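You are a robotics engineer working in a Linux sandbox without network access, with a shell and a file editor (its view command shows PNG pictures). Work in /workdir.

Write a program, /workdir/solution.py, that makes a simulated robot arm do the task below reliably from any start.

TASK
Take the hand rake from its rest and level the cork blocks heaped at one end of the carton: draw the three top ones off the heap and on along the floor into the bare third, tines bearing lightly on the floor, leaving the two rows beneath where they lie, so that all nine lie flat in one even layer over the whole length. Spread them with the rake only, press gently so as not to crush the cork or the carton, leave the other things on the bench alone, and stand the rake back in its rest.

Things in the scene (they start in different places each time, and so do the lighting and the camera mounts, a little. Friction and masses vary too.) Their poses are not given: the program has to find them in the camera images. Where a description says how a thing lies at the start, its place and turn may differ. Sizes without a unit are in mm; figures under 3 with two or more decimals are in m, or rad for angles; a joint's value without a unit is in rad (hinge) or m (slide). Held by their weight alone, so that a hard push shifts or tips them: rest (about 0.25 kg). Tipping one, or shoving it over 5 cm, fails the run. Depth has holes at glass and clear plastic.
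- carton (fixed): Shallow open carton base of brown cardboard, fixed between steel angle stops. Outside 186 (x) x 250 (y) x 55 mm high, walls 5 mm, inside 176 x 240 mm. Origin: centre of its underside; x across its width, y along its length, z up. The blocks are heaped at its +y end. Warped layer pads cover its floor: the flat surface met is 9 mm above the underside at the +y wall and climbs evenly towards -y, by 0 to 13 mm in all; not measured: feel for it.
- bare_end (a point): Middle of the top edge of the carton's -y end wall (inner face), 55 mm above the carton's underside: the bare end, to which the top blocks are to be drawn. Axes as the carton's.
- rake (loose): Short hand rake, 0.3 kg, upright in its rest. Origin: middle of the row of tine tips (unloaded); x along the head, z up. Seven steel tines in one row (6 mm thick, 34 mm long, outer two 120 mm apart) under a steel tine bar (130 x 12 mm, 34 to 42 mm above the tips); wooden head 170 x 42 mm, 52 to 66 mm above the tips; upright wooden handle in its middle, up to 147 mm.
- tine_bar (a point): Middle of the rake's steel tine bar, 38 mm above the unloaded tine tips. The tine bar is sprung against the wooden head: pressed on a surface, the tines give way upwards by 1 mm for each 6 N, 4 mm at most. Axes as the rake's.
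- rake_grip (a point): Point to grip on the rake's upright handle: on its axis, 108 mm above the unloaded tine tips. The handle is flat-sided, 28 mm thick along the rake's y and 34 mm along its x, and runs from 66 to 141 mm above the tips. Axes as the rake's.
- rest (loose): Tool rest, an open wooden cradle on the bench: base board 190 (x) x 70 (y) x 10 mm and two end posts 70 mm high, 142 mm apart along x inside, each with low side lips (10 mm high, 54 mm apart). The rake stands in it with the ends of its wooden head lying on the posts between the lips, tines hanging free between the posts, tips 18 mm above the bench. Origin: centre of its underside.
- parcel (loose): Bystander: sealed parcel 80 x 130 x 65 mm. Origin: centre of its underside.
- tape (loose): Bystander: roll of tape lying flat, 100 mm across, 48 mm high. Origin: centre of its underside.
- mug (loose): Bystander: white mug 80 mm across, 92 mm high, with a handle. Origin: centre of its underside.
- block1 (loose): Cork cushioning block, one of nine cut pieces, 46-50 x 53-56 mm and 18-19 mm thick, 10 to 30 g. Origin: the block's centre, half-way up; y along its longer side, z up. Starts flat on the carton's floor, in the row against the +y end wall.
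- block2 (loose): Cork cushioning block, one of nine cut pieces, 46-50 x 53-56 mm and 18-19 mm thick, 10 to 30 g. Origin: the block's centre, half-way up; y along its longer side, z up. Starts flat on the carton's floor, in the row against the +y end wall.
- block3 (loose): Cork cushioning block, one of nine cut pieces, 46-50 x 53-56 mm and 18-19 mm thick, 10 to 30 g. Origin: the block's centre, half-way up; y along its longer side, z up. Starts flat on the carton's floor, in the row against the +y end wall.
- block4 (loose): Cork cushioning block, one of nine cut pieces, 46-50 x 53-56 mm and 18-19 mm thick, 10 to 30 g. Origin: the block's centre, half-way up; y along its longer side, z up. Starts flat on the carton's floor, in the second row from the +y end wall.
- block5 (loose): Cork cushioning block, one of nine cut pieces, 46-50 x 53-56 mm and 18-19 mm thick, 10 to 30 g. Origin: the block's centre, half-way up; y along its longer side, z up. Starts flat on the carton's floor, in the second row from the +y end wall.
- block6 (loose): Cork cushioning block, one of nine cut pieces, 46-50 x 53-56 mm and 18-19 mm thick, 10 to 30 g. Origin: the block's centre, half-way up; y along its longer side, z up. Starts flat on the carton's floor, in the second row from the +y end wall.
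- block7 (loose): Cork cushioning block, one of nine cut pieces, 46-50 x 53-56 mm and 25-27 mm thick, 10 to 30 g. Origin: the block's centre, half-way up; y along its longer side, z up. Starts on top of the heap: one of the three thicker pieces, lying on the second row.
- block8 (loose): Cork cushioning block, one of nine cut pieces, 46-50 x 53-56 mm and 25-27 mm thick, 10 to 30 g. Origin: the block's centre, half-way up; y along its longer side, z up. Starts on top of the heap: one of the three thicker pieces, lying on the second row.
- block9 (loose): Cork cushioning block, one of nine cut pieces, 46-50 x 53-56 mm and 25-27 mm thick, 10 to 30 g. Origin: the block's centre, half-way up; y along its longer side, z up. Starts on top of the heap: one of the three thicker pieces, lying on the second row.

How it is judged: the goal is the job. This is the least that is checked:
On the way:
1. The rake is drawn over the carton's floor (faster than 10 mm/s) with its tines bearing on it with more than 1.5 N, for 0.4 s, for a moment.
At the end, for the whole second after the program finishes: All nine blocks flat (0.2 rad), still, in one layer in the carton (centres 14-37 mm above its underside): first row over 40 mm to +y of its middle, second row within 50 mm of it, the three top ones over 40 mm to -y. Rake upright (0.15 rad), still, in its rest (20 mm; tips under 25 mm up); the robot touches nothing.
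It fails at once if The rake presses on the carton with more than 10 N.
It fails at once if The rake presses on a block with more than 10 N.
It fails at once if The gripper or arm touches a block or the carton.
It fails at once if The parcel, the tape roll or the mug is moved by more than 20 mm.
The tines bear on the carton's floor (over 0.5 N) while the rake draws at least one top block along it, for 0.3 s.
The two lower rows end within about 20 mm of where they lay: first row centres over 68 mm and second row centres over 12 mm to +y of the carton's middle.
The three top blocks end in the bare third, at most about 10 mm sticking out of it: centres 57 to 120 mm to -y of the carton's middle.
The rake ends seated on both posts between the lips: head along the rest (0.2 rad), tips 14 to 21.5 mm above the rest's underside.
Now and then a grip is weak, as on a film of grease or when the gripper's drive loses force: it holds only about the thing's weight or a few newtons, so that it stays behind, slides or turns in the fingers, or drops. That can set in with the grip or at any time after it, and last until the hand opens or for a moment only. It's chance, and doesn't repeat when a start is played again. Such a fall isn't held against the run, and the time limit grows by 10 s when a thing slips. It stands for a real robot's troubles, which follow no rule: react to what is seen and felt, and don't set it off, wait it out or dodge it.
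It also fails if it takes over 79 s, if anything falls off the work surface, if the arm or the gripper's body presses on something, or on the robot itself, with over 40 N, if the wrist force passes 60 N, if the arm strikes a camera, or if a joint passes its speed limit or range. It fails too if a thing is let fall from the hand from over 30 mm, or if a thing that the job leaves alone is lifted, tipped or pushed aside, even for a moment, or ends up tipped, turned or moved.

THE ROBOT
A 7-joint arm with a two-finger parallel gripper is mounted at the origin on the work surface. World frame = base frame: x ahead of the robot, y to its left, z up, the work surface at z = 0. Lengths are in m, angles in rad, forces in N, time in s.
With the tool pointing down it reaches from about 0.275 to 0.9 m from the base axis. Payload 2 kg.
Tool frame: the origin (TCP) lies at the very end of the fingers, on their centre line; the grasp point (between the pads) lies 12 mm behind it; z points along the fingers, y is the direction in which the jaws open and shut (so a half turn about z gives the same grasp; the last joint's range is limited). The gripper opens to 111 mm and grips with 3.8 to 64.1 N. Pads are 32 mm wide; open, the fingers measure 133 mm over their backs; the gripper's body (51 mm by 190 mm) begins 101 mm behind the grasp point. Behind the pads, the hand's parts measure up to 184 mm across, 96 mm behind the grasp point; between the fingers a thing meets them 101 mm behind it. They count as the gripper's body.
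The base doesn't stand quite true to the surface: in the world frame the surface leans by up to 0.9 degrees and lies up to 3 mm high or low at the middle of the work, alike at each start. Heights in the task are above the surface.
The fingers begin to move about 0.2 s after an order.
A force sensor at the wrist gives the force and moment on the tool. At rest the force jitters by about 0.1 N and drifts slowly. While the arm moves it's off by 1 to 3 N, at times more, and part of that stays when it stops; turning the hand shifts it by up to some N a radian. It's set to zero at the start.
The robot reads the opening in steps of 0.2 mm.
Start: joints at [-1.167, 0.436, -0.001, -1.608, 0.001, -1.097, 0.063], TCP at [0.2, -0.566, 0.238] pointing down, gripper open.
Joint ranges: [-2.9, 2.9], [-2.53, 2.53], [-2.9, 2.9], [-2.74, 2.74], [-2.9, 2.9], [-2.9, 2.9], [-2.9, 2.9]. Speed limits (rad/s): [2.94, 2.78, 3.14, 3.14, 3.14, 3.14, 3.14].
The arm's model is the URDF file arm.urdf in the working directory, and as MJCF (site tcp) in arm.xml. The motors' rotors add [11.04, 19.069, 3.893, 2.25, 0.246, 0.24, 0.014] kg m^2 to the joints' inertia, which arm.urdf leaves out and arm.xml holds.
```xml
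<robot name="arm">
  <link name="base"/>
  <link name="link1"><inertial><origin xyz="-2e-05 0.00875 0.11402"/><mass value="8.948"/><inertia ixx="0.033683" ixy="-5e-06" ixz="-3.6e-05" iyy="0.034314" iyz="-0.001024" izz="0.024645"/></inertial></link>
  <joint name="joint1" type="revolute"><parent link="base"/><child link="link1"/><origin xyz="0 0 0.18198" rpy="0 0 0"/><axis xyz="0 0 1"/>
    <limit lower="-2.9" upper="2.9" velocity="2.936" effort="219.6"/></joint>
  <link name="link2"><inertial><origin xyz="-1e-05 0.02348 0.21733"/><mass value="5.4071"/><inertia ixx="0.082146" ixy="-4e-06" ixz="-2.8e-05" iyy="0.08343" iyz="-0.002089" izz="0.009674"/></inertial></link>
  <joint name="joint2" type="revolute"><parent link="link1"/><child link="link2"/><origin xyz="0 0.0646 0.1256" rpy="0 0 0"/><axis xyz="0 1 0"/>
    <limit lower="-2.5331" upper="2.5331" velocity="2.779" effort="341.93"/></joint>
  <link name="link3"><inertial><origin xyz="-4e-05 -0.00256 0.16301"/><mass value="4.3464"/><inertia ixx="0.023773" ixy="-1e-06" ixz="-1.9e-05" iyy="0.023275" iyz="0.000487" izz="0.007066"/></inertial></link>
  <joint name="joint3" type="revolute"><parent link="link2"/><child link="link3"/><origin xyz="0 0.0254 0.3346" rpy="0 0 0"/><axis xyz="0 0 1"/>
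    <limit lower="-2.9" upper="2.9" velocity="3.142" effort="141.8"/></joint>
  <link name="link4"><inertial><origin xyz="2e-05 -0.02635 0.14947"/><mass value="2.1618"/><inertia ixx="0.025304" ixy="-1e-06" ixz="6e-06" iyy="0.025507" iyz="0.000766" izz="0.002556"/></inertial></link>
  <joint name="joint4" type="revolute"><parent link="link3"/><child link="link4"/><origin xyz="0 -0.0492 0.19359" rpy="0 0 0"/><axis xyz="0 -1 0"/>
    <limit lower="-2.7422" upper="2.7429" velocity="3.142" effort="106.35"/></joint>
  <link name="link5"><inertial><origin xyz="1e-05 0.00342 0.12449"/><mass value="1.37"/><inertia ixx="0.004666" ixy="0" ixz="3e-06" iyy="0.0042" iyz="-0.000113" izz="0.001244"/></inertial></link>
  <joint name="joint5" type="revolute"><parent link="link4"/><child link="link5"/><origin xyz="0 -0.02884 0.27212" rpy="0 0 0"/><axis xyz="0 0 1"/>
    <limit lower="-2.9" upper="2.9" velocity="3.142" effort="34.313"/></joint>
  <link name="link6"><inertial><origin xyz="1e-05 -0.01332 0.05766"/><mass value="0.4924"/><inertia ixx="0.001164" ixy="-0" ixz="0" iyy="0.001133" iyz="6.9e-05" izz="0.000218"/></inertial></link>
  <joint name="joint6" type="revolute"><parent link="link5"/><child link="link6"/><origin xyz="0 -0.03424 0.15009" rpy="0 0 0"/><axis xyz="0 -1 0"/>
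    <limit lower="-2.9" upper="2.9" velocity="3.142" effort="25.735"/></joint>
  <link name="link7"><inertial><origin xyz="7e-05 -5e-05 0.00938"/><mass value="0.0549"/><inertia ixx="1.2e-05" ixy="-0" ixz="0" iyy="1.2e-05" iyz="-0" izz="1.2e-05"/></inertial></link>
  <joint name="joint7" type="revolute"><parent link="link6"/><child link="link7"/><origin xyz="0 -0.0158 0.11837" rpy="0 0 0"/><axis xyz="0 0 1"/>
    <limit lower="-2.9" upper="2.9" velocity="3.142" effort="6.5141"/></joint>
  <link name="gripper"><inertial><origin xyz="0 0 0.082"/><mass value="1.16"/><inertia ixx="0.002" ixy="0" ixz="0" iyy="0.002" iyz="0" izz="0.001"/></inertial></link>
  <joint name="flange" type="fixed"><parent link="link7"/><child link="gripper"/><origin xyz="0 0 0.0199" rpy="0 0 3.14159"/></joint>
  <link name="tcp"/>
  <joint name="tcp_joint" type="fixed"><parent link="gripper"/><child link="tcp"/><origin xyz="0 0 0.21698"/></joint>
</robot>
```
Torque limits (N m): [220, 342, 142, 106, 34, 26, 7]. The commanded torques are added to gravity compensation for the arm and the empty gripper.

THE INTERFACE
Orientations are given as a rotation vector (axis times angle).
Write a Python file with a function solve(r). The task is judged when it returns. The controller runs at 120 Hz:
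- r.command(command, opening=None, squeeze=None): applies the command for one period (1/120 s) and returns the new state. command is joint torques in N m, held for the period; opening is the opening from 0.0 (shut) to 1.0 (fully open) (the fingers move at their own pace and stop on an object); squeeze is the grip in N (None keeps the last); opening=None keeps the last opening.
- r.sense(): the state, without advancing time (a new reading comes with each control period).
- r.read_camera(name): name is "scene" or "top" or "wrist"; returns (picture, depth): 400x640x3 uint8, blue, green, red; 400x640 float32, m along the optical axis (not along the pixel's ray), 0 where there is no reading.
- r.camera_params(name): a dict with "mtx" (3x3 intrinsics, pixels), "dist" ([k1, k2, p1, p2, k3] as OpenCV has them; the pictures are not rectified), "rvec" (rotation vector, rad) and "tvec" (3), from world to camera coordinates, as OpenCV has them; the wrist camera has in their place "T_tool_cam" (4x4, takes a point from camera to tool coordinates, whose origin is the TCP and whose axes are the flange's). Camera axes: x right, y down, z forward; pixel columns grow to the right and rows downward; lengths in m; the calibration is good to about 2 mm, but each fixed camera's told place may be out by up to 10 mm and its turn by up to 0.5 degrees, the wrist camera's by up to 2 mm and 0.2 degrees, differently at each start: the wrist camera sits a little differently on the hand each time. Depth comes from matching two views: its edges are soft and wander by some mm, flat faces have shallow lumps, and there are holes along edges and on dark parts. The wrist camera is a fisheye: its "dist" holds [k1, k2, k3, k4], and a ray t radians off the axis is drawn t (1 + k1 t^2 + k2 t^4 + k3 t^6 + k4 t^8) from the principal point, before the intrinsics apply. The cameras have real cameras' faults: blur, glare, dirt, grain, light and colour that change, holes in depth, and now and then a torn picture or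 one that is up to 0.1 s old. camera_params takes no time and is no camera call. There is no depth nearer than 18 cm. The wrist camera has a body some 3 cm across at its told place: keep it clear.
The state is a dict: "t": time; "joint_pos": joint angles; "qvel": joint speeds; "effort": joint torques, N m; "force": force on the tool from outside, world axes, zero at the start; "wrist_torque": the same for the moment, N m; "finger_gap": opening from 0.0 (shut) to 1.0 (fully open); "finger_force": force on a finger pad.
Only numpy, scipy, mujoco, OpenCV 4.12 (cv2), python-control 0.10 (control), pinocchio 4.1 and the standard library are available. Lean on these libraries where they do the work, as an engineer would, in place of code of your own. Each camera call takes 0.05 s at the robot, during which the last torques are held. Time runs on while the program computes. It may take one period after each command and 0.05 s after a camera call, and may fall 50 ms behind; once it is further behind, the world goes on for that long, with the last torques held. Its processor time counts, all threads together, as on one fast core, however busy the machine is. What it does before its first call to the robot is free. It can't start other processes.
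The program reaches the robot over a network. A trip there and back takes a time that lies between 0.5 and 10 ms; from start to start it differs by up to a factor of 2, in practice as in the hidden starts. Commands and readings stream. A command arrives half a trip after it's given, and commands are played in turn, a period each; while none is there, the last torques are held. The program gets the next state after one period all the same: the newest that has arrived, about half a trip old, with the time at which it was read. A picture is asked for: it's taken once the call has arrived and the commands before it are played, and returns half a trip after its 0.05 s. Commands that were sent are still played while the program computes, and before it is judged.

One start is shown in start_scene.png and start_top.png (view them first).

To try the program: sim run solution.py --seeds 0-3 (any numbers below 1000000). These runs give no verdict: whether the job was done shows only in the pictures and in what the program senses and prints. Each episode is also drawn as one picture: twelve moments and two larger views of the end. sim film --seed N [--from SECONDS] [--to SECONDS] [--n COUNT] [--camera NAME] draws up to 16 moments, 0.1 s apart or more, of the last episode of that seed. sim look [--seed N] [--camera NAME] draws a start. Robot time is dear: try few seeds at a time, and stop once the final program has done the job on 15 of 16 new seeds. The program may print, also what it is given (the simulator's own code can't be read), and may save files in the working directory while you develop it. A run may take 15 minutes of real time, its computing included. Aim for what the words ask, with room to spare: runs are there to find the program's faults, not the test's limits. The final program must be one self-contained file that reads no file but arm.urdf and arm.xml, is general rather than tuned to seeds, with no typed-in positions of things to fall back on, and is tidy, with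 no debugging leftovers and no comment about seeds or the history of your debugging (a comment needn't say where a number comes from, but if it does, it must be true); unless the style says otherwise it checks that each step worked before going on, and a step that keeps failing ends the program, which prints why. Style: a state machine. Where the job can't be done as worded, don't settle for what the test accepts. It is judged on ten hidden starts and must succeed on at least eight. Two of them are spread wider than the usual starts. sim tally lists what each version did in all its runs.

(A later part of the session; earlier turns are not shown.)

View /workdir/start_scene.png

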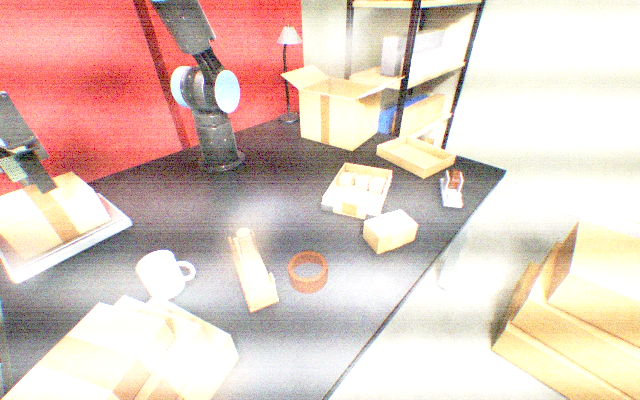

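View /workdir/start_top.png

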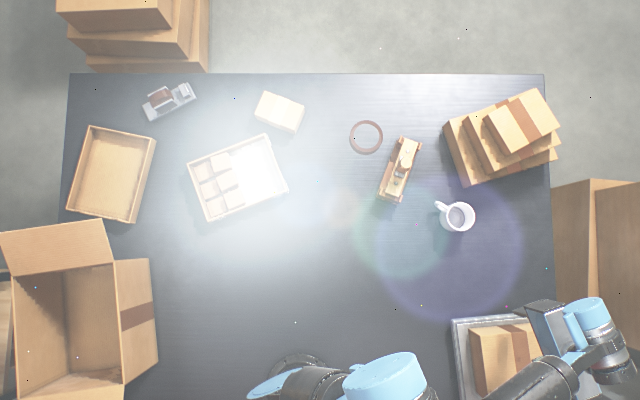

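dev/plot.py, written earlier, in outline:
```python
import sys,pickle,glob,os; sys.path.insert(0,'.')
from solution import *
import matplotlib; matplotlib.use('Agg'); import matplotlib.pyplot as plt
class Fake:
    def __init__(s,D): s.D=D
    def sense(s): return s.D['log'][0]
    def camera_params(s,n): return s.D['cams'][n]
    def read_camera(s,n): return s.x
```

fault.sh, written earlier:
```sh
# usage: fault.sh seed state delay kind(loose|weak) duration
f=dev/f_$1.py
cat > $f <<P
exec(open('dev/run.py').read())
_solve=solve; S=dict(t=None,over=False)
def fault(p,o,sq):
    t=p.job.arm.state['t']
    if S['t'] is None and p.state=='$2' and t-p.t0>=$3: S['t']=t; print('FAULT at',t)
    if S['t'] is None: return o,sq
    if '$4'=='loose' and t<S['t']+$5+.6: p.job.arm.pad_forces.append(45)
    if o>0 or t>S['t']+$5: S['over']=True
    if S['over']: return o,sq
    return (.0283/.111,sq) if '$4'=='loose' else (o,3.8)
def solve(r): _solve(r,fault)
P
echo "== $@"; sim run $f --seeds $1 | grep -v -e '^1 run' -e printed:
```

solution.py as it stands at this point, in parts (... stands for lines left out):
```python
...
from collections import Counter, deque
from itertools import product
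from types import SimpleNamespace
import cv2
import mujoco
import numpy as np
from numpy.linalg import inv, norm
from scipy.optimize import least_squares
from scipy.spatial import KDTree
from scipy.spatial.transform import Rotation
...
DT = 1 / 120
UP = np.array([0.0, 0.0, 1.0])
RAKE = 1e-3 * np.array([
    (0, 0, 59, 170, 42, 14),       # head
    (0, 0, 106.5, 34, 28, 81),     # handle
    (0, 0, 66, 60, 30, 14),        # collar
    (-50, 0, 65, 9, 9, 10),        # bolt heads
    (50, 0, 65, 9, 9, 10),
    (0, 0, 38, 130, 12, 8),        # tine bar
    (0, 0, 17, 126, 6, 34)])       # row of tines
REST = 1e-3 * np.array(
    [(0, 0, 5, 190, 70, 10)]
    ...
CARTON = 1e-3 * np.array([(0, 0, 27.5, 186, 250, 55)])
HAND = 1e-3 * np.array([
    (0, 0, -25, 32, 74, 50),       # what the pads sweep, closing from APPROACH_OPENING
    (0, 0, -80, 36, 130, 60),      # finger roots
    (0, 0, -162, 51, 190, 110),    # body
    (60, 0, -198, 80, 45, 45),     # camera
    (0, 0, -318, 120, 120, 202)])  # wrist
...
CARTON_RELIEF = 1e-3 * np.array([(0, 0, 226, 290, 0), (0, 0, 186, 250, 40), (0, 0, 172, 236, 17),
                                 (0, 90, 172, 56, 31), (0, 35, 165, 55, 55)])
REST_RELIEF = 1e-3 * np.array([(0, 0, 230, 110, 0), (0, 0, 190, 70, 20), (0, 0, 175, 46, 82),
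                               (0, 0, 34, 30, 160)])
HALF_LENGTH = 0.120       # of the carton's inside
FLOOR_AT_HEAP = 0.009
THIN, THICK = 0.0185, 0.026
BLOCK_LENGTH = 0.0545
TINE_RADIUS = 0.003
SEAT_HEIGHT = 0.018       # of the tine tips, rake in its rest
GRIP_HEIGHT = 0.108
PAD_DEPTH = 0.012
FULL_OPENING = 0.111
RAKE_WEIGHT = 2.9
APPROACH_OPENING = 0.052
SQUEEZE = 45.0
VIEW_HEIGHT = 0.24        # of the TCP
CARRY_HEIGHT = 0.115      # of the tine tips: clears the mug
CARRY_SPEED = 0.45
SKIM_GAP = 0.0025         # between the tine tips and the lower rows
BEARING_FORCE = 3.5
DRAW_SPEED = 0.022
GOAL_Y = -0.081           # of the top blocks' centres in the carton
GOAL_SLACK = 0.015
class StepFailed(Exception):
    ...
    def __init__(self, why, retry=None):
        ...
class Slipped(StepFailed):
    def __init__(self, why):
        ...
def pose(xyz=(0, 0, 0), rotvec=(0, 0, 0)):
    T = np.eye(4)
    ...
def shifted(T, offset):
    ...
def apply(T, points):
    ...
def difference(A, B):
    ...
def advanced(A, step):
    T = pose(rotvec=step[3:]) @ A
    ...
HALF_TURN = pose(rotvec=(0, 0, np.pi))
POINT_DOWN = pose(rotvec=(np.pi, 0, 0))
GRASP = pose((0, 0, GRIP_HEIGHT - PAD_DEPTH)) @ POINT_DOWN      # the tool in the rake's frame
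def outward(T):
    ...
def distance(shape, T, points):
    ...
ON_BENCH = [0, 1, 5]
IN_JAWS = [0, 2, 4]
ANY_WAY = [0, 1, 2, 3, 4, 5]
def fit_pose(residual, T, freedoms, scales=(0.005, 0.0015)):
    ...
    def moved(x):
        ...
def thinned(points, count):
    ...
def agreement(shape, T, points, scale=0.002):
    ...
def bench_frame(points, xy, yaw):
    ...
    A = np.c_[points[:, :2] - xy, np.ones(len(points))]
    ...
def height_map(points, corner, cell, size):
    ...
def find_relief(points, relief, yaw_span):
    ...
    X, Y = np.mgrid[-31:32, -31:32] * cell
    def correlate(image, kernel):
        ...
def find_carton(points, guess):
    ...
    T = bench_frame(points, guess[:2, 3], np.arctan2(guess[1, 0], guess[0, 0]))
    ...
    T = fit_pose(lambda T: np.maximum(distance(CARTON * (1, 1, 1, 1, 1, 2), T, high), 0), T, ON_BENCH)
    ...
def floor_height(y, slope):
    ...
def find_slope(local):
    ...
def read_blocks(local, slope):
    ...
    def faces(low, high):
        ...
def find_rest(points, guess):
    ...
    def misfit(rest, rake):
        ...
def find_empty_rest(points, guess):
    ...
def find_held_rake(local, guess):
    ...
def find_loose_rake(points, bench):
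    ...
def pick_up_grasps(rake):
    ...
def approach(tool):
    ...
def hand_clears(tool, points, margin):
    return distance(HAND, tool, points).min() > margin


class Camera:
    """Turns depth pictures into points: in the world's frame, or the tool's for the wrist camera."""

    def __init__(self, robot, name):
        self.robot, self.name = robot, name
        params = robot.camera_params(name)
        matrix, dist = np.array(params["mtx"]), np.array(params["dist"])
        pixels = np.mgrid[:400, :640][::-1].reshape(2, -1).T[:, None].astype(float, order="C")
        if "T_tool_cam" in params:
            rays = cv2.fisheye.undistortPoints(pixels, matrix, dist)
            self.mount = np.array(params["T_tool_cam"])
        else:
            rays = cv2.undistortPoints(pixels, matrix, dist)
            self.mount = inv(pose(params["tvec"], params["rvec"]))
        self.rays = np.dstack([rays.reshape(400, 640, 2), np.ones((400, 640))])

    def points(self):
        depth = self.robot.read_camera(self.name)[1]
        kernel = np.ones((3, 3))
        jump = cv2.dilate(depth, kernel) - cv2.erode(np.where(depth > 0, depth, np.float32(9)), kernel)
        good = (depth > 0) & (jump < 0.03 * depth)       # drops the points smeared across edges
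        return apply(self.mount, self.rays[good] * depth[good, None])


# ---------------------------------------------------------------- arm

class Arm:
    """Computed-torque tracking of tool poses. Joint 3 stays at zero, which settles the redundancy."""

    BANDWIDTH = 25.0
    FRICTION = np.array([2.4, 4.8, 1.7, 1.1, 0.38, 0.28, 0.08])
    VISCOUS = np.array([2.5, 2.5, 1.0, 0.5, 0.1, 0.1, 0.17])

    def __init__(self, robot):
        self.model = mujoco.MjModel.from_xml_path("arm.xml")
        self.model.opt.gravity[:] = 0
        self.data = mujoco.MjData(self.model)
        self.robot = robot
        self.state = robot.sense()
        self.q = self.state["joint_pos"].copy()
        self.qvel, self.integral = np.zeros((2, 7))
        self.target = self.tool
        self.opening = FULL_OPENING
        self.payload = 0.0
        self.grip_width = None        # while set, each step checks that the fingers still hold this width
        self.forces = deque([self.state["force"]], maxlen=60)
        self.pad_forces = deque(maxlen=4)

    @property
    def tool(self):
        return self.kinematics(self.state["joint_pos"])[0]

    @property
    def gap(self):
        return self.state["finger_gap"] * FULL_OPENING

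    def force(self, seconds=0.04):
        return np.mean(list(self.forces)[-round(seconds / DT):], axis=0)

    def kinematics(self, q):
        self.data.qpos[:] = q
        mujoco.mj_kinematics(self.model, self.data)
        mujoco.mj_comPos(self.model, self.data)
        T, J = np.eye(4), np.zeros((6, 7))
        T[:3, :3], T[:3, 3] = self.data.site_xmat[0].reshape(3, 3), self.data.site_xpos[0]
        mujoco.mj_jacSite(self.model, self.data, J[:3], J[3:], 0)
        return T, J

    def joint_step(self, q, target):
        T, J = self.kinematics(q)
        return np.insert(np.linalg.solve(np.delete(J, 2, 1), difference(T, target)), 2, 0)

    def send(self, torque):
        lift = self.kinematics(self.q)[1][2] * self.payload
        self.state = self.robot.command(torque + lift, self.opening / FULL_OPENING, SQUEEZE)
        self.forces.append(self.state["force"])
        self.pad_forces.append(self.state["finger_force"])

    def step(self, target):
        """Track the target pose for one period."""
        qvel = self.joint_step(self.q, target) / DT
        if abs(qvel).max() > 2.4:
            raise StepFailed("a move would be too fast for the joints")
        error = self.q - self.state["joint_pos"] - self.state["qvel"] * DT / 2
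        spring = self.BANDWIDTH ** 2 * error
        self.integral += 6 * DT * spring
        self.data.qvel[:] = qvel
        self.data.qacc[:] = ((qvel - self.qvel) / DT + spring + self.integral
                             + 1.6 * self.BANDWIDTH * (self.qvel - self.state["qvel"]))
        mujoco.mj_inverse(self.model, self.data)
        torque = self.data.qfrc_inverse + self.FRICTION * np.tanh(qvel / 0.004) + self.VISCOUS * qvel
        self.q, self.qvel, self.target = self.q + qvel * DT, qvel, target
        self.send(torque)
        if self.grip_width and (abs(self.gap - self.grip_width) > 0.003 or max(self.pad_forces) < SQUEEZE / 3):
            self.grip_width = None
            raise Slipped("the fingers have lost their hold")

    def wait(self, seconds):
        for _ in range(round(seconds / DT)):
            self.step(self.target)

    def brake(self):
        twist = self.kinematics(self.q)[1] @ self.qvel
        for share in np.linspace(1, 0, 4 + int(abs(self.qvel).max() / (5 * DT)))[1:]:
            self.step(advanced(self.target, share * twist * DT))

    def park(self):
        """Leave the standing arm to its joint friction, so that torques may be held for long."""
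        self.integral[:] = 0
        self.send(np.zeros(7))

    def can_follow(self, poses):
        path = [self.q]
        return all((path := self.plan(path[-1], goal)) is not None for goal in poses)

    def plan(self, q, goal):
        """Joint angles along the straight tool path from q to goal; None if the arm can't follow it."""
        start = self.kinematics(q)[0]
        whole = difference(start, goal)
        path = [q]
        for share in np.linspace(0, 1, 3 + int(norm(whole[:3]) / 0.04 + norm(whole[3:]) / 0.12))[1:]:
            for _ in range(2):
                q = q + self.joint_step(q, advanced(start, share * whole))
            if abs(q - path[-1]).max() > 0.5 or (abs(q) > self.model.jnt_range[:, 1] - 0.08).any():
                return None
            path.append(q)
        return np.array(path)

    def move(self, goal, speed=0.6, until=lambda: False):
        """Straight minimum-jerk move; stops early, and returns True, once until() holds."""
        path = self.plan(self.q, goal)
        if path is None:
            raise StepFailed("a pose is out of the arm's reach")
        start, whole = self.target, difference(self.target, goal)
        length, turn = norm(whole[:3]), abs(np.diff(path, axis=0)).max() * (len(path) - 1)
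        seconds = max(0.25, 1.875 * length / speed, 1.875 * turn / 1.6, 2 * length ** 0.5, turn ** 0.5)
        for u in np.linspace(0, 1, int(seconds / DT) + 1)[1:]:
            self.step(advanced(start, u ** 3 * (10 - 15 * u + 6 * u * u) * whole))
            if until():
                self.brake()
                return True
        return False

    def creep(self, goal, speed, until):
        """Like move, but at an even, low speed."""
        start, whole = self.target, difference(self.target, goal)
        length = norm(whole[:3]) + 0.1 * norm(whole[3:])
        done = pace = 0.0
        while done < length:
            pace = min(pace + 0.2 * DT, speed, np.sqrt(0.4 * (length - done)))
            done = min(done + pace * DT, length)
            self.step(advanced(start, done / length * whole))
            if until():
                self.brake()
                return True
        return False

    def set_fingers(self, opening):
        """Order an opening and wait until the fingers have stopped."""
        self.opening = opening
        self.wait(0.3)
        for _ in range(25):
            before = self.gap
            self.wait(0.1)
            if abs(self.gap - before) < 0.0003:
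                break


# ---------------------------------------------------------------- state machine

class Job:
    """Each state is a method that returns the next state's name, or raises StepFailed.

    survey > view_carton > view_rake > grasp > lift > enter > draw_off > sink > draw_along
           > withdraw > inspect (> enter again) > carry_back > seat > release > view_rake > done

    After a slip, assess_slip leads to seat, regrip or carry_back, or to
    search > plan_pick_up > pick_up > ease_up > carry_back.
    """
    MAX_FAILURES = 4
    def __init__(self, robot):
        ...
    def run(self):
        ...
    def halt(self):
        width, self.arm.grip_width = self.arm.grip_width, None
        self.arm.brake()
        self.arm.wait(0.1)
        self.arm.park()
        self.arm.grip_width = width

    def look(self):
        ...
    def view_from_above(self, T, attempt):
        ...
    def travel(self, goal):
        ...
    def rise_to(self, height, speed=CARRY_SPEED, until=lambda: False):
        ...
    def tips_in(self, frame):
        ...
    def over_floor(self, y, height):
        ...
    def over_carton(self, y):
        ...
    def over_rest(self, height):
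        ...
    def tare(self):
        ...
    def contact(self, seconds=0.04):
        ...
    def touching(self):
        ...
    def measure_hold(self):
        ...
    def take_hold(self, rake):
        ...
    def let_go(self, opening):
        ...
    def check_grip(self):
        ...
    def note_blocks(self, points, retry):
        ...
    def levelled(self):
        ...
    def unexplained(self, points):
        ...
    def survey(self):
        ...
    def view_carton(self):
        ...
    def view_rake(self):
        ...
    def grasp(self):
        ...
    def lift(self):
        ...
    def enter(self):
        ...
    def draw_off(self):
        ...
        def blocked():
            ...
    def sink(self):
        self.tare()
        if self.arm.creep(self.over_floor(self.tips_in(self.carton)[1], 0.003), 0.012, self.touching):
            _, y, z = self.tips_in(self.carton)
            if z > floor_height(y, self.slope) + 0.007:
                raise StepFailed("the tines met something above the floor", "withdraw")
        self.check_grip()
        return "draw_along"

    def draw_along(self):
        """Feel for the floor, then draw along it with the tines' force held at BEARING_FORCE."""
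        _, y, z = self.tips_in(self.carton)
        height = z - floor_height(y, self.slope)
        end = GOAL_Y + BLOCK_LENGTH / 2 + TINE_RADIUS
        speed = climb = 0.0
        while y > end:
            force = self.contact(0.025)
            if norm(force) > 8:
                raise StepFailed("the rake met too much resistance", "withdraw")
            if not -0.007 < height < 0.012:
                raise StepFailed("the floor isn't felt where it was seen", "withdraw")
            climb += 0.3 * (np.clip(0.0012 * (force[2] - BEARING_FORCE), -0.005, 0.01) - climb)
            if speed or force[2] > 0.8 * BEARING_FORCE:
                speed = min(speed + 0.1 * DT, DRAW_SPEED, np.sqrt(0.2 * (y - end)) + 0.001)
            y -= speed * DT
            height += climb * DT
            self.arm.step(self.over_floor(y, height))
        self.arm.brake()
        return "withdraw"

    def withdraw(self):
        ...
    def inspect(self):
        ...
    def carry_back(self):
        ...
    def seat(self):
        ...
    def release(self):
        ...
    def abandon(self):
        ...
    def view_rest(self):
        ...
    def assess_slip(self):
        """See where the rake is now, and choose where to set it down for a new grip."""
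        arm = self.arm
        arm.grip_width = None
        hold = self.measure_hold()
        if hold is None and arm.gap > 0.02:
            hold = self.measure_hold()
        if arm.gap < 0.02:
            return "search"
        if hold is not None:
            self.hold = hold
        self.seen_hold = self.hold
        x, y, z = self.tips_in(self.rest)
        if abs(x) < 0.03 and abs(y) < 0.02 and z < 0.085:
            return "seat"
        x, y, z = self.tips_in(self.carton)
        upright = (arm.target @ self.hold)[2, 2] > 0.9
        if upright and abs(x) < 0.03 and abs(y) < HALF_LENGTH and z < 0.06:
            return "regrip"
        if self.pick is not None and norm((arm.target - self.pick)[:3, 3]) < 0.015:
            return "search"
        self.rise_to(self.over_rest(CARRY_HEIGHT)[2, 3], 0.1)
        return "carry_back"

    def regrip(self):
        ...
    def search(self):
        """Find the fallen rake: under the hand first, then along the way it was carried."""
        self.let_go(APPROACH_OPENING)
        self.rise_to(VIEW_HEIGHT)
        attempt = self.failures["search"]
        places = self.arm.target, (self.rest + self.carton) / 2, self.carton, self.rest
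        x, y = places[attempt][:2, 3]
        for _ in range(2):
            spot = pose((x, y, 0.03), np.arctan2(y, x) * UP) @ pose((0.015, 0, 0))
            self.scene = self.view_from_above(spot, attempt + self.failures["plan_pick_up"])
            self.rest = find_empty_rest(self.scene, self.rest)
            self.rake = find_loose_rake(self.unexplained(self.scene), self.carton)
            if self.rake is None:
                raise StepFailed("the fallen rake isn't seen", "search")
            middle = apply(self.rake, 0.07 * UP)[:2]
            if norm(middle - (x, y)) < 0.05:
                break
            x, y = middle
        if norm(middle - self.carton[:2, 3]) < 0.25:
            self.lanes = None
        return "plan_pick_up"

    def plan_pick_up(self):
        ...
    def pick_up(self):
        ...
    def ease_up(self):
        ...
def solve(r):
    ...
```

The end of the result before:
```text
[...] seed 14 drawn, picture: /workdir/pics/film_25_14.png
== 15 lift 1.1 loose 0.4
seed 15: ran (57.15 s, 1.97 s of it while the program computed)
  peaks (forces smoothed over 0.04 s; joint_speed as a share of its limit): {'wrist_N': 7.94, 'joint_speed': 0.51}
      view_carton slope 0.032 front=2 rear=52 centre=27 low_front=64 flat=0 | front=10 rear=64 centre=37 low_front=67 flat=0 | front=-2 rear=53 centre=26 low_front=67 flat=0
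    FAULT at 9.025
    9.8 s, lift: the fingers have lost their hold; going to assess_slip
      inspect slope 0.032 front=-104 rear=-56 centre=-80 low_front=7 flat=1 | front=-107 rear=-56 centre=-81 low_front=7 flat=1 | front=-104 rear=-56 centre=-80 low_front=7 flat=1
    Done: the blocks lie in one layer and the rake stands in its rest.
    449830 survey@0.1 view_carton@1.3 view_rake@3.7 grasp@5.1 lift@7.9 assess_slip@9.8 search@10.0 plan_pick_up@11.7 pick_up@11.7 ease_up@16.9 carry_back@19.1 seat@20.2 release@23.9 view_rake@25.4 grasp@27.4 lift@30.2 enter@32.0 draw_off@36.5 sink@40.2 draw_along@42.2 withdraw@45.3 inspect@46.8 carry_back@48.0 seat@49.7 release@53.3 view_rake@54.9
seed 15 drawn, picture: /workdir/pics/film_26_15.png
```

```bash
cd /workdir; python3 - <<'E'
s=open('solution.py').read()
def rep(a,b):
    global s
    assert s.count(a)==1,a
    s=s.replace(a,b)
rep("""        if self.pick is not None and norm((arm.target - self.pick)[:3, 3]) < 0.015:
            return "search"
""","")
rep("""        if arm.gap < 0.02:
            return "search"
""","""        left_lying = self.pick is not None and norm((arm.target - self.pick)[:3, 3]) < 0.015
        if arm.gap < 0.02 or left_lying:
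            return "search"
""")
rep("""        arm.brake()
        self.rise_to(VIEW_HEIGHT)
""","""        arm.brake()
        self.pick = None
        self.rise_to(VIEW_HEIGHT)
""")
rep("""        if norm(middle - self.carton[:2, 3]) < 0.25:
""","""        off_seat = norm((inv(self.rest) @ self.rake)[:3, 3] - SEAT_HEIGHT * UP)
        if off_seat < 0.009 and self.rake[2, 2] > 0.998 and not self.failures["view_rake"]:
            return "view_carton"
        if norm(middle - self.carton[:2, 3]) < 0.25:
""")
open('solution.py','w').write(s)
E
bash dev/fault.sh 13 enter 0.3 loose 0.11; bash dev/fault.sh 16 enter 0.6 weak 20; bash dev/fault.sh 15 lift 1.1 loose 0.4
cat > dev/t6.py <<'E'
import sys; sys.path.insert(0,'dev')
from plot import *
np.set_printoptions(precision=2,suppress=True,linewidth=200)
for tag in '583413 374817 786385 394981 710005 449830'.split():
    D=load(tag); S=np.array([l['state'] for l in D['log']]); F=np.array([l['force'] for l in D['log']])
    sm=lambda n:np.array([np.convolve(F[:,i],np.ones(n)/n)[:len(F)] for i in range(3)]).T
    k=np.nonzero(S=='draw_off')[0]; z=F[k[0]-12:k[0]].mean(0); a=sm(18)[k[:-60]]-z
    k=np.nonzero(S=='sink')[0]; z=F[k[6:24]].mean(0); b=sm(5)[k]-z
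    k=np.nonzero(S=='draw_along')[0]; c=sm(3)[k[-200:]]-z
    print(tag,'skim z %.2f xy %.2f'%(a[:,2].max(),norm(a[:,:2],axis=1).max()),'sink %.2f'%b[:,2].max(),'floor z %.2f..%.2f norm %.2f'%(c[:,2].min(),c[:,2].max(),norm(c,axis=1).max()))
E
python3 dev/t6.py
```

```text
== 13 enter 0.3 loose 0.11
seed 13: ran (35.79 s, 1.13 s of it while the program computed)
  peaks (forces smoothed over 0.04 s; joint_speed as a share of its limit): {'wrist_N': 4.6, 'joint_speed': 0.46}
      view_carton slope 0.004 front=-2 rear=52 centre=25 low_front=64 flat=0 | front=7 rear=62 centre=34 low_front=64 flat=0 | front=10 rear=62 centre=36 low_front=67 flat=0
    FAULT at 10.3583
      inspect slope 0.004 front=-107 rear=-58 centre=-82 low_front=7 flat=1 | front=-110 rear=-58 centre=-84 low_front=7 flat=1 | front=-107 rear=-56 centre=-81 low_front=10 flat=1
    Done: the blocks lie in one layer and the rake stands in its rest.
    394981 survey@0.1 view_carton@1.3 view_rake@3.9 grasp@5.5 lift@8.4 enter@10.1 draw_off@15.1 sink@18.7 draw_along@20.7 withdraw@23.8 inspect@25.3 carry_back@26.4 seat@28.5 release@32.1 view_rake@33.6
seed 13 drawn, picture: /workdir/pics/film_27_13.png
== 16 enter 0.6 weak 20
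seed 16: ran (48.13 s, 1.21 s of it while the program computed)
  peaks (forces smoothed over 0.04 s; joint_speed as a share of its limit): {'wrist_N': 6.08, 'joint_speed': 0.48}
      view_carton slope 0.034 front=10 rear=64 centre=37 low_front=70 flat=0 | front=7 rear=62 centre=34 low_front=67 flat=0 | front=10 rear=64 centre=37 low_front=70 flat=0
    FAULT at 10.4417
    10.7 s, enter: the fingers have lost their hold; going to assess_slip
      inspect slope 0.034 front=-104 rear=-56 centre=-80 low_front=10 flat=1 | front=-107 rear=-56 centre=-81 low_front=7 flat=1 | front=-104 rear=-56 centre=-80 low_front=10 flat=1
    Done: the blocks lie in one layer and the rake stands in its rest.
    354959 survey@0.0 view_carton@1.2 view_rake@3.8 grasp@5.3 lift@8.1 enter@9.8 assess_slip@10.7 carry_back@11.2 seat@12.6 release@16.2 view_rake@17.7 grasp@18.3 lift@21.1 enter@22.8 draw_off@27.5 sink@30.9 draw_along@32.8 withdraw@36.3 inspect@37.8 carry_back@39.0 seat@40.8 release@44.4 view_rake@45.9
seed 16 drawn, picture: /workdir/pics/film_28_16.png
== 15 lift 1.1 loose 0.4
seed 15: ran (44.57 s, 1.62 s of it while the program computed)
  peaks (forces smoothed over 0.04 s; joint_speed as a share of its limit): {'wrist_N': 4.67, 'joint_speed': 0.51}
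      view_carton slope 0.030 front=-2 rear=50 centre=24 low_front=64 flat=0 | front=10 rear=62 centre=36 low_front=67 flat=0 | front=2 rear=50 centre=26 low_front=67 flat=0
    FAULT at 8.975
    9.8 s, lift: the fingers have lost their hold; going to assess_slip
      view_carton slope 0.032 front=-2 rear=52 centre=25 low_front=64 flat=0 | front=10 rear=66 centre=38 low_front=68 flat=0 | front=-2 rear=53 centre=26 low_front=67 flat=0
      inspect slope 0.032 front=-104 rear=-56 centre=-80 low_front=7 flat=1 | front=-105 rear=-54 centre=-80 low_front=7 flat=1 | front=-104 rear=-56 centre=-80 low_front=9 flat=1
    Done: the blocks lie in one layer and the rake stands in its rest.
    449830 survey@0.0 view_carton@1.2 view_rake@3.6 grasp@5.0 lift@7.9 assess_slip@9.8 search@9.9 view_carton@11.6 view_rake@13.5 grasp@14.9 lift@17.7 enter@19.4 draw_off@24.0 sink@27.7 draw_along@29.7 withdraw@32.8 inspect@34.4 carry_back@35.5 seat@37.2 release@40.8 view_rake@42.4
seed 15 drawn, picture: /workdir/pics/film_29_15.png
583413 skim z 0.02 xy 0.46 sink 1.31 floor z 2.90..3.89 norm 4.06
374817 skim z 0.28 xy 0.58 sink 0.57 floor z 3.07..3.98 norm 4.29
786385 skim z 0.20 xy 0.84 sink 0.72 floor z 3.09..4.06 norm 4.44
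394981 skim z 0.21 xy 0.85 sink 0.60 floor z 2.77..3.96 norm 4.21
710005 skim z 0.33 xy 0.89 sink 0.37 floor z 3.06..4.21 norm 4.42
449830 skim z 0.60 xy 0.62 sink 0.52 floor z 2.95..4.02 norm 4.39
```

```bash
cd /workdir; bash dev/fault.sh 13 enter 0.3 loose 0.215; python3 -m pyflakes solution.py 2>&1 | head; awk 'length>120' solution.py; sed -n '1,85p;/^class Job/,$p' solution.py
```

```text
== 13 enter 0.3 loose 0.215
seed 13: ran (55.11 s, 2.77 s of it while the program computed)
  peaks (forces smoothed over 0.04 s; joint_speed as a share of its limit): {'wrist_N': 5.1, 'joint_speed': 0.51}
      view_carton slope 0.004 front=2 rear=50 centre=26 low_front=64 flat=0 | front=7 rear=63 centre=35 low_front=64 flat=0 | front=10 rear=62 centre=36 low_front=67 flat=0
    FAULT at 10.4167
    11.1 s, enter: the fingers have lost their hold; going to assess_slip
    15.1 s, search: the fallen rake isn't seen; going to search
    30.4 s, seat: the rake met the rest above its seat; going to view_rest
    36.4 s, seat: the rake met the rest above its seat; going to view_rest
    42.3 s, seat: the rake met the rest above its seat; going to view_rest
    Giving up in state seat: the rake met the rest above its seat
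    Giving up in state seat: the rake met the rest above its seat
    394981 survey@0.1 view_carton@1.4 view_rake@3.9 grasp@5.6 lift@8.4 enter@10.1 assess_slip@11.1 search@11.3 search@15.1 plan_pick_up@16.5 pick_up@16.5 ease_up@21.3 carry_back@23.6 seat@27.8 view_rest@30.4 carry_back@32.3 seat@33.7 view_rest@36.4 carry_back@38.2 seat@39.7 view_rest@42.3 carry_back@44.2 seat@45.6 abandon@48.3 carry_back@49.9 seat@50.9
seed 13 drawn, picture: /workdir/pics/film_30_13.png
"""Level the cork blocks in the carton with the hand rake.

Poses are 4x4 matrices; units are m, rad, N and s. A shape is an array of boxes, each
(centre x, y, z, size x, y, z) in the thing's own frame. The state machine is class Job.
"""
from collections import Counter, deque
from itertools import product
from types import SimpleNamespace

import cv2
import mujoco
import numpy as np
from numpy.linalg import inv, norm
from scipy.optimize import least_squares
from scipy.spatial import KDTree
from scipy.spatial.transform import Rotation

cv2.setNumThreads(1)

DT = 1 / 120
UP = np.array([0.0, 0.0, 1.0])

RAKE = 1e-3 * np.array([
    (0, 0, 59, 170, 42, 14),       # head
    (0, 0, 106.5, 34, 28, 81),     # handle
    (0, 0, 66, 60, 30, 14),        # collar
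    (-50, 0, 65, 9, 9, 10),        # bolt heads
    (50, 0, 65, 9, 9, 10),
    (0, 0, 38, 130, 12, 8),        # tine bar
    (0, 0, 17, 126, 6, 34)])       # row of tines
REST = 1e-3 * np.array(
    [(0, 0, 5, 190, 70, 10)]
    + [(x, 0, 40, 22, 66, 60) for x in (-82, 82)]
    + [(x, y, 75, 22, 6, 10) for x in (-82, 82) for y in (-30, 30)])
CARTON = 1e-3 * np.array([(0, 0, 27.5, 186, 250, 55)])
HAND = 1e-3 * np.array([
    (0, 0, -25, 32, 74, 50),       # what the pads sweep, closing from APPROACH_OPENING
    (0, 0, -80, 36, 130, 60),      # finger roots
    (0, 0, -162, 51, 190, 110),    # body
    (60, 0, -198, 80, 45, 45),     # camera
    (0, 0, -318, 120, 120, 202)])  # wrist

# What the top camera's soft depth shows: patches (x, y, size x, size y, height), later over earlier.
CARTON_RELIEF = 1e-3 * np.array([(0, 0, 226, 290, 0), (0, 0, 186, 250, 40), (0, 0, 172, 236, 17),
                                 (0, 90, 172, 56, 31), (0, 35, 165, 55, 55)])
REST_RELIEF = 1e-3 * np.array([(0, 0, 230, 110, 0), (0, 0, 190, 70, 20), (0, 0, 175, 46, 82),
                               (0, 0, 34, 30, 160)])

HALF_LENGTH = 0.120       # of the carton's inside
FLOOR_AT_HEAP = 0.009
THIN, THICK = 0.0185, 0.026
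BLOCK_LENGTH = 0.0545
TINE_RADIUS = 0.003
SEAT_HEIGHT = 0.018       # of the tine tips, rake in its rest
GRIP_HEIGHT = 0.108
PAD_DEPTH = 0.012
FULL_OPENING = 0.111
RAKE_WEIGHT = 2.9

APPROACH_OPENING = 0.052
SQUEEZE = 45.0
VIEW_HEIGHT = 0.24        # of the TCP
CARRY_HEIGHT = 0.115      # of the tine tips: clears the mug
CARRY_SPEED = 0.45
SKIM_GAP = 0.0025         # between the tine tips and the lower rows
BEARING_FORCE = 3.5
DRAW_SPEED = 0.022
GOAL_Y = -0.081           # of the top blocks' centres in the carton
GOAL_SLACK = 0.015


class StepFailed(Exception):
    """A step did not work; `retry` names the state to go on from, None ends the program."""

    def __init__(self, why, retry=None):
        super().__init__(why)
        self.retry = retry


class Slipped(StepFailed):
    def __init__(self, why):
        super().__init__(why, "assess_slip")


# ---------------------------------------------------------------- geometry
class Job:
    """Each state is a method that returns the next state's name, or raises StepFailed.

    survey > view_carton > view_rake > grasp > lift > enter > draw_off > sink > draw_along
           > withdraw > inspect (> enter again) > carry_back > seat > release > view_rake > done

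    After a slip, assess_slip leads to seat, regrip or carry_back, or to
    search > plan_pick_up > pick_up > ease_up > carry_back.
    """

    MAX_FAILURES = 4

    def __init__(self, robot):
        self.top, self.wrist = Camera(robot, "top"), Camera(robot, "wrist")
        self.arm = Arm(robot)
        self.failures = Counter()
        self.given_up = False
        self.carton = self.rest = self.rake = None     # poses in the world
        self.others = None       # points on all other things
        self.slope = None        # of the carton's floor
        self.lanes = None        # how the blocks lie; None while that isn't known
        self.edge = None         # y in the carton at which the lower rows end
        self.hold = None         # the rake in the tool's frame
        self.seen_hold = None    # the same, as the wrist camera saw it when the grip was new
        self.zero = None         # force reading with the rake hanging free
        self.scene = None        # points around a fallen rake
        self.pick = None         # tool pose for picking up a fallen rake

    def run(self):
        state = "survey"
        while state != "done":
            try:
                state = getattr(self, state)()
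            except StepFailed as failure:
                self.halt()
                self.failures[state] += 1
                if failure.retry and self.failures[state] < self.MAX_FAILURES and not self.given_up:
                    print(f"{self.arm.state['t']:.1f} s, {state}: {failure}; going to {failure.retry}")
                    state = failure.retry
                else:
                    print(f"Giving up in state {state}: {failure}")
                    state = "abandon" if self.arm.grip_width and not self.given_up else "done"
                    self.given_up = True
        if not self.given_up:
            print("Done: the blocks lie in one layer and the rake stands in its rest.")

    # -------- helpers

    def halt(self):
        width, self.arm.grip_width = self.arm.grip_width, None
        self.arm.brake()
        self.arm.wait(0.1)
        self.arm.park()
        self.arm.grip_width = width

    def look(self):
        """World points from the wrist camera, once the arm has stood longer than a picture can lag."""
        self.arm.wait(0.15)
        self.arm.park()
        return apply(self.arm.tool, self.wrist.points())

    def view_from_above(self, T, attempt):
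        """Look down on T, from a slightly different place at each attempt."""
        place = (-0.035, 0.012 * attempt * (-1) ** attempt, VIEW_HEIGHT + 0.015 * attempt)
        self.arm.opening = FULL_OPENING
        self.travel(outward(T) @ pose(place) @ POINT_DOWN)
        return self.look()

    def travel(self, goal):
        """Move the empty hand, turning the long way round if the short way leaves a joint's range."""
        if not self.arm.can_follow([goal]):
            x, y, z = self.arm.target[:3, 3]
            self.arm.move(pose((x, y, z), np.arctan2(y, x) * UP) @ POINT_DOWN)
        self.arm.move(goal)

    def rise_to(self, height, speed=CARRY_SPEED, until=lambda: False):
        target = self.arm.target
        return self.arm.move(shifted(target, max(height - target[2, 3], 0) * UP), speed, until)

    def tips_in(self, frame):
        return (inv(frame) @ self.arm.target @ self.hold)[:3, 3]

    def over_floor(self, y, height):
        """Tool pose that has the tines across the carton at y, their tips this high above its floor."""
        T = outward(self.carton).copy()
        T[:3, 3] = apply(self.carton, np.array([0, y, floor_height(y, self.slope) + height]))
        return T @ inv(self.hold)

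    def over_carton(self, y):
        return self.over_floor(y, CARRY_HEIGHT - floor_height(y, self.slope))

    def over_rest(self, height):
        return self.rest @ pose(height * UP) @ inv(self.hold)

    def tare(self):
        self.arm.wait(0.2)
        self.zero = self.arm.force(0.15)

    def contact(self, seconds=0.04):
        return self.arm.force(seconds) - self.zero

    def touching(self):
        return self.contact()[2] > 2

    def measure_hold(self):
        points = self.look()
        return find_held_rake(apply(inv(self.arm.tool), points), self.hold)

    def take_hold(self, rake):
        """Close on the handle of the rake at this pose, and note how it sits in the fingers."""
        arm = self.arm
        self.tare()
        self.zero = self.zero - RAKE_WEIGHT * UP
        arm.set_fingers(0)
        self.hold = inv(arm.tool) @ rake
        self.seen_hold = self.measure_hold()
        if not 0.025 < arm.gap < 0.038 or self.seen_hold is None:
            raise Slipped("the fingers haven't closed on the handle")
        arm.grip_width, arm.payload = arm.gap, RAKE_WEIGHT

    def let_go(self, opening):
        self.arm.grip_width, self.arm.payload = None, 0.0
        self.arm.set_fingers(opening)

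    def check_grip(self):
        """Raise Slipped if two pictures running show that the rake has moved in the fingers."""
        for _ in range(2):
            hold = self.measure_hold()
            if hold is not None:
                moved = difference(np.eye(4), inv(self.seen_hold) @ hold)
                if abs(moved[2]) < 0.0018 and norm(moved[:2]) < 0.004 and norm(moved[3:]) < 0.03:
                    return
        raise Slipped("the rake has moved in the fingers")

    def note_blocks(self, points, retry):
        self.lanes = read_blocks(apply(inv(self.carton), points), self.slope)
        if self.lanes is None:
            raise StepFailed("the blocks aren't all seen", retry)
        if self.edge is None:
            self.edge = min(lane.front for lane in self.lanes)     # the top row hides the second one
        low_front = min(lane.low_front for lane in self.lanes)
        if low_front < self.edge - 0.012:
            print("A block of the lower rows has been pushed out of its place.")
        self.edge = min(self.edge, low_front)

    @property
    def levelled(self):
        return all(lane.flat and lane.centre < GOAL_Y + GOAL_SLACK for lane in self.lanes)

    def unexplained(self, points):
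        """The points near the hand that lie on neither the bench nor any thing but the rake."""
        x, y, z = apply(inv(self.carton), points).T
        above = z - floor_height(y, self.slope)
        on_blocks = (above < THICK + 0.003) | ((abs(above - THIN - THICK) < 0.003) & (abs(y - 0.032) < 0.04))
        on_carton = (abs(x) < 0.11) & (abs(y) < 0.142) & (z < 0.059)
        known = np.where((abs(x) < 0.083) & (abs(y) < 0.115), on_blocks, on_carton | (z < 0.009))
        in_range = (norm(points[:, :2] - self.arm.target[:2, 3], axis=1) < 0.33) & (z < VIEW_HEIGHT - 0.015)
        points = thinned(points[in_range & ~known], 12000)
        points = points[distance(REST, self.rest, points) > 0.004]
        return points[np.isinf(KDTree(self.others).query(points, distance_upper_bound=0.02)[0])]

    # -------- states: the job

    def survey(self):
        self.arm.park()
        points = np.vstack([self.top.points() for _ in range(2)])
        points = apply(inv(bench_frame(points, (0, 0), 0)), points)
        carton_error, self.carton = find_relief(points, CARTON_RELIEF, 2 * np.pi)
        rest_error, self.rest = find_relief(points, REST_RELIEF, np.pi)
        if carton_error > 0.018 or rest_error > 0.028:
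            raise StepFailed("the top camera doesn't show the carton and the rake", "survey")
        tops = thinned(points[(points[:, 2] > 0.025) & (points[:, 2] < 0.3)], 12000)
        feet = tops * (1, 1, 0)
        tops = tops[(distance(CARTON, self.carton, feet) > 0.025) & (distance(REST, self.rest, feet) > 0.025)]
        self.others = np.vstack([tops * (1, 1, share) for share in (1, 0.65, 0.3)])
        self.rise_to(VIEW_HEIGHT + 0.05)
        return "view_carton"

    def view_carton(self):
        points = self.view_from_above(self.carton, self.failures["view_carton"])
        carton = find_carton(points, self.carton)
        if carton is None:
            raise StepFailed("the carton's rim isn't seen", "view_carton")
        self.carton = carton
        self.slope = find_slope(apply(inv(carton), points))
        self.note_blocks(points, "view_carton")
        return "view_rake"

    def view_rake(self):
        attempt = self.failures["view_rake"]
        rest, self.rake = find_rest(self.view_from_above(self.rest, attempt), self.rest)
        if rest is None:
            raise StepFailed("the rake isn't seen seated in its rest", "search" if attempt % 2 else "view_rake")
        self.rest = outward(rest)
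        return "done" if self.levelled else "grasp"

    def grasp(self):
        rake = self.rake if self.rake[:3, 0] @ self.rest[:3, 0] > 0 else self.rake @ HALF_TURN
        self.arm.opening = APPROACH_OPENING
        self.arm.move(shifted(rake @ GRASP, 0.07 * UP))
        self.tare()
        if self.arm.move(rake @ GRASP, 0.12, lambda: self.contact()[2] > 8):
            self.rise_to(VIEW_HEIGHT)
            raise StepFailed("the fingers met something on the way to the handle", "view_rake")
        self.take_hold(rake)
        return "lift"

    def lift(self):
        self.arm.move(shifted(self.arm.target, 0.007 * UP), 0.03)
        self.check_grip()
        self.rise_to(self.over_rest(CARRY_HEIGHT)[2, 3], 0.2)
        self.check_grip()
        return "enter"

    def enter(self):
        """Lower the tines behind the top blocks, to just above the lower rows."""
        y = max(lane.rear for lane in self.lanes) + 0.015
        if y > HALF_LENGTH - 0.012:
            raise StepFailed("there is no room for the tines behind the top blocks")
        self.arm.move(self.over_carton(y), CARRY_SPEED)
        self.check_grip()
        self.arm.move(self.over_floor(y, THIN + 0.018), 0.2)
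        self.check_grip()
        self.tare()
        self.lanes = None
        if self.arm.creep(self.over_floor(y, THIN + SKIM_GAP), 0.012, self.touching):
            raise StepFailed("the tines met something behind the heap", "withdraw")
        self.check_grip()
        return "draw_off"

    def draw_off(self):
        """Skim over the lower rows until the top blocks have dropped to the floor beyond them."""
        def blocked():
            steady = self.contact(0.15)
            return norm(self.contact()) > 4 or steady[2] > 1.3 or norm(steady[:2]) > 2.5

        y = min(self.tips_in(self.carton)[1], self.edge - 0.012)
        if self.arm.creep(self.over_floor(y, THIN + SKIM_GAP), 0.03, blocked):
            raise StepFailed("the tines caught on the lower rows", "withdraw")
        self.arm.move(self.over_floor(y + 0.002, THIN + SKIM_GAP))
        self.check_grip()
        return "sink"

    def sink(self):
        self.tare()
        if self.arm.creep(self.over_floor(self.tips_in(self.carton)[1], 0.003), 0.012, self.touching):
            _, y, z = self.tips_in(self.carton)
            if z > floor_height(y, self.slope) + 0.007:
                raise StepFailed("the tines met something above the floor", "withdraw")
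        self.check_grip()
        return "draw_along"

    def draw_along(self):
        """Feel for the floor, then draw along it with the tines' force held at BEARING_FORCE."""
        _, y, z = self.tips_in(self.carton)
        height = z - floor_height(y, self.slope)
        end = GOAL_Y + BLOCK_LENGTH / 2 + TINE_RADIUS
        speed = climb = 0.0
        while y > end:
            force = self.contact(0.025)
            if norm(force) > 8:
                raise StepFailed("the rake met too much resistance", "withdraw")
            if not -0.007 < height < 0.012:
                raise StepFailed("the floor isn't felt where it was seen", "withdraw")
            climb += 0.3 * (np.clip(0.0012 * (force[2] - BEARING_FORCE), -0.005, 0.01) - climb)
            if speed or force[2] > 0.8 * BEARING_FORCE:
                speed = min(speed + 0.1 * DT, DRAW_SPEED, np.sqrt(0.2 * (y - end)) + 0.001)
            y -= speed * DT
            height += climb * DT
            self.arm.step(self.over_floor(y, height))
        self.arm.brake()
        return "withdraw"

    def withdraw(self):
        self.arm.move(shifted(self.arm.target, self.carton[:3, :3] @ (0, 0.003, 0.006)), 0.03)
        self.check_grip()
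        self.arm.move(self.over_carton(self.tips_in(self.carton)[1]), 0.2)
        return "inspect"

    def inspect(self):
        """Look at the blocks from beyond the bare end, where the rake hides none of them."""
        view = self.over_carton(-0.18) @ pose((0.012 * self.failures["inspect"] - 0.06, 0, 0))
        if norm(view[:2, 3]) < 0.32 or not self.arm.can_follow([view, self.over_rest(CARRY_HEIGHT)]):
            return "carry_back"      # view_carton will look instead, with the hand empty
        self.arm.move(view, CARRY_SPEED)
        self.note_blocks(self.look(), "carry_back" if self.failures["inspect"] else "inspect")
        self.check_grip()
        if not self.levelled:
            raise StepFailed("the top blocks don't all lie flat in the bare third", "enter")
        return "carry_back"

    def carry_back(self):
        self.arm.move(self.over_rest(CARRY_HEIGHT), CARRY_SPEED)
        self.check_grip()
        self.tare()
        self.arm.move(self.over_rest(0.085), 0.15)
        return "seat"

    def seat(self):
        """Lower the rake, ever more slowly, until the posts take its weight."""
        for height, speed, limit in ((0.04, 0.035, 3), (SEAT_HEIGHT + 0.003, 0.015, 2.5), (0.012, 0.004, 2)):
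            if height < self.tips_in(self.rest)[2] and self.arm.creep(
                    self.over_rest(height), speed, lambda: self.contact()[2] > limit):
                break
        if self.tips_in(self.rest)[2] > SEAT_HEIGHT + 0.005:
            self.check_grip()
            raise StepFailed("the rake met the rest above its seat", "view_rest")
        return "release"

    def release(self):
        self.let_go(APPROACH_OPENING)
        if self.arm.gap < APPROACH_OPENING - 0.005:
            raise StepFailed("the fingers haven't opened", "release")
        for waypoint in approach(self.arm.target)[::-1]:
            self.arm.move(waypoint)
        if self.given_up:
            return "done"
        return "view_carton" if self.lanes is None else "view_rake"

    # -------- states: recovery

    def abandon(self):
        """The job is given up with the rake in hand: try once to put it back."""
        self.rise_to(self.over_rest(CARRY_HEIGHT)[2, 3], 0.1)
        return "carry_back"

    def view_rest(self):
        """Find the rest anew, holding the rake beside it."""
        self.rise_to(self.over_rest(CARRY_HEIGHT)[2, 3], 0.15)
        across = self.rest[:3, 1] * np.sign(self.rest[:3, 1] @ (self.carton - self.rest)[:3, 3])
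        self.arm.move(shifted(self.arm.target, 0.1 * across), CARRY_SPEED)
        self.rest = find_empty_rest(self.look(), self.rest)
        return "carry_back"

    def assess_slip(self):
        """See where the rake is now, and choose where to set it down for a new grip."""
        arm = self.arm
        arm.grip_width = None
        hold = self.measure_hold()
        if hold is None and arm.gap > 0.02:
            hold = self.measure_hold()
        left_lying = self.pick is not None and norm((arm.target - self.pick)[:3, 3]) < 0.015
        if arm.gap < 0.02 or left_lying:
            return "search"
        if hold is not None:
            self.hold = hold
        self.seen_hold = self.hold
        x, y, z = self.tips_in(self.rest)
        if abs(x) < 0.03 and abs(y) < 0.02 and z < 0.085:
            return "seat"
        x, y, z = self.tips_in(self.carton)
        upright = (arm.target @ self.hold)[2, 2] > 0.9
        if upright and abs(x) < 0.03 and abs(y) < HALF_LENGTH and z < 0.06:
            return "regrip"
        self.rise_to(self.over_rest(CARRY_HEIGHT)[2, 3], 0.1)
        return "carry_back"

    def regrip(self):
        """Stand the rake on its tines in the carton, between loosened fingers, and grip it afresh."""
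        arm = self.arm
        _, y, z = self.tips_in(self.carton)
        arm.creep(shifted(arm.target, (floor_height(y, self.slope) - 0.003 - z) * UP), 0.012, self.touching)
        self.lanes = None
        self.let_go(0.042)
        hold = self.measure_hold()
        if hold is None:
            raise StepFailed("the rake isn't between the fingers", "search")
        rake = arm.tool @ hold
        arm.move(rake @ GRASP, 0.08)
        self.take_hold(rake)
        self.hold = self.seen_hold
        return "withdraw"

    def search(self):
        """Find the fallen rake: under the hand first, then along the way it was carried."""
        self.let_go(APPROACH_OPENING)
        self.rise_to(VIEW_HEIGHT)
        attempt = self.failures["search"]
        places = self.arm.target, (self.rest + self.carton) / 2, self.carton, self.rest
        x, y = places[attempt][:2, 3]
        for _ in range(2):
            spot = pose((x, y, 0.03), np.arctan2(y, x) * UP) @ pose((0.015, 0, 0))
            self.scene = self.view_from_above(spot, attempt + self.failures["plan_pick_up"])
            self.rest = find_empty_rest(self.scene, self.rest)
            self.rake = find_loose_rake(self.unexplained(self.scene), self.carton)
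            if self.rake is None:
                raise StepFailed("the fallen rake isn't seen", "search")
            middle = apply(self.rake, 0.07 * UP)[:2]
            if norm(middle - (x, y)) < 0.05:
                break
            x, y = middle
        off_seat = norm((inv(self.rest) @ self.rake)[:3, 3] - SEAT_HEIGHT * UP)
        if off_seat < 0.009 and self.rake[2, 2] > 0.998 and not self.failures["view_rake"]:
            return "view_carton"
        if norm(middle - self.carton[:2, 3]) < 0.25:
            self.lanes = None
        return "plan_pick_up"

    def plan_pick_up(self):
        """Choose a grasp with which the fallen rake can be both taken and stood in its rest."""
        arm, points = self.arm, self.scene
        handle = apply(self.rake, GRIP_HEIGHT * UP)
        reach = norm(points - handle, axis=1)
        around = np.vstack([thinned(points[reach < 0.08], 2500), thinned(points[reach < 0.35], 2500)])
        around = around[distance(RAKE, self.rake, around) > 0.006]
        carton_top = apply(self.carton, np.mgrid[-0.5:0.5:10j, -0.5:0.5:12j, 1:2].reshape(3, -1).T * CARTON[0, 3:])
        nearby = self.others[norm(self.others - self.rest[:3, 3], axis=1) < 0.6]
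        beside_rest = np.vstack([carton_top, thinned(nearby, 4000)])
        for tool in pick_up_grasps(self.rake):
            left, right = distance(CARTON, self.carton, handle + np.outer((0.002, -0.002), tool[:3, 1]))
            if 0 < left < 0.1:       # closing must not press the rake against the carton
                tool = tool @ pose((0, np.copysign(0.002, left - right), 0))
            if not hand_clears(tool, around, 0.003):
                continue
            raised = shifted(tool, (VIEW_HEIGHT - tool[2, 3]) * UP)
            places = [(rest, rest @ pose(SEAT_HEIGHT * UP) @ inv(self.rake) @ tool)
                      for rest in (self.rest, self.rest @ HALF_TURN)]
            for rest, seated in sorted(places, key=lambda place: norm(difference(tool, place[1])[3:])):
                above = shifted(seated, (CARRY_HEIGHT - SEAT_HEIGHT) * UP)
                swing = [advanced(raised, share * difference(raised, above)) for share in (0.5, 0.75, 1)]
                back = [*swing, seated, *approach(seated)[::-1]]
                if (all(hand_clears(T, beside_rest, 0.015) for T in back)
                        and arm.can_follow([*approach(tool), tool, raised, *back])):
                    self.pick, self.rest = tool, rest
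                    return "pick_up"
        raise StepFailed("the fallen rake can't be gripped without touching something else", "search")

    def pick_up(self):
        arm = self.arm
        arm.opening = APPROACH_OPENING
        for waypoint in approach(self.pick):
            arm.move(waypoint)
        self.tare()
        if arm.move(self.pick, 0.08, lambda: norm(self.contact()) > 6):
            arm.move(approach(self.pick)[1])
            raise StepFailed("the fingers met something on the way to the handle", "search")
        self.take_hold(self.rake)
        self.hold = self.seen_hold
        return "ease_up"

    def ease_up(self):
        """Lift the fallen rake, giving way sideways to whatever it rubs on."""
        arm = self.arm
        velocity = np.zeros(3)
        deadline = arm.state["t"] + 5
        while arm.target[2, 3] < self.pick[2, 3] + 0.06:
            if arm.state["t"] > deadline:
                arm.brake()
                arm.creep(self.pick, 0.02, self.touching)
                raise StepFailed("the rake is caught on something", "search")
            force = self.contact()
            sideways = np.clip(0.003 * (force[:2] - np.clip(force[:2], -1, 1)), -0.015, 0.015)
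            velocity += 0.08 * (np.r_[sideways, np.interp(norm(force), (4, 8), (0.05, 0))] - velocity)
            arm.step(shifted(arm.target, velocity * DT))
        arm.brake()
        self.pick = None
        self.rise_to(VIEW_HEIGHT)
        hold = self.measure_hold()
        if hold is None:
            raise Slipped("the rake hasn't come up with the hand")
        self.hold = self.seen_hold = hold
        return "carry_back"


def solve(r):
    Job(r).run()
```

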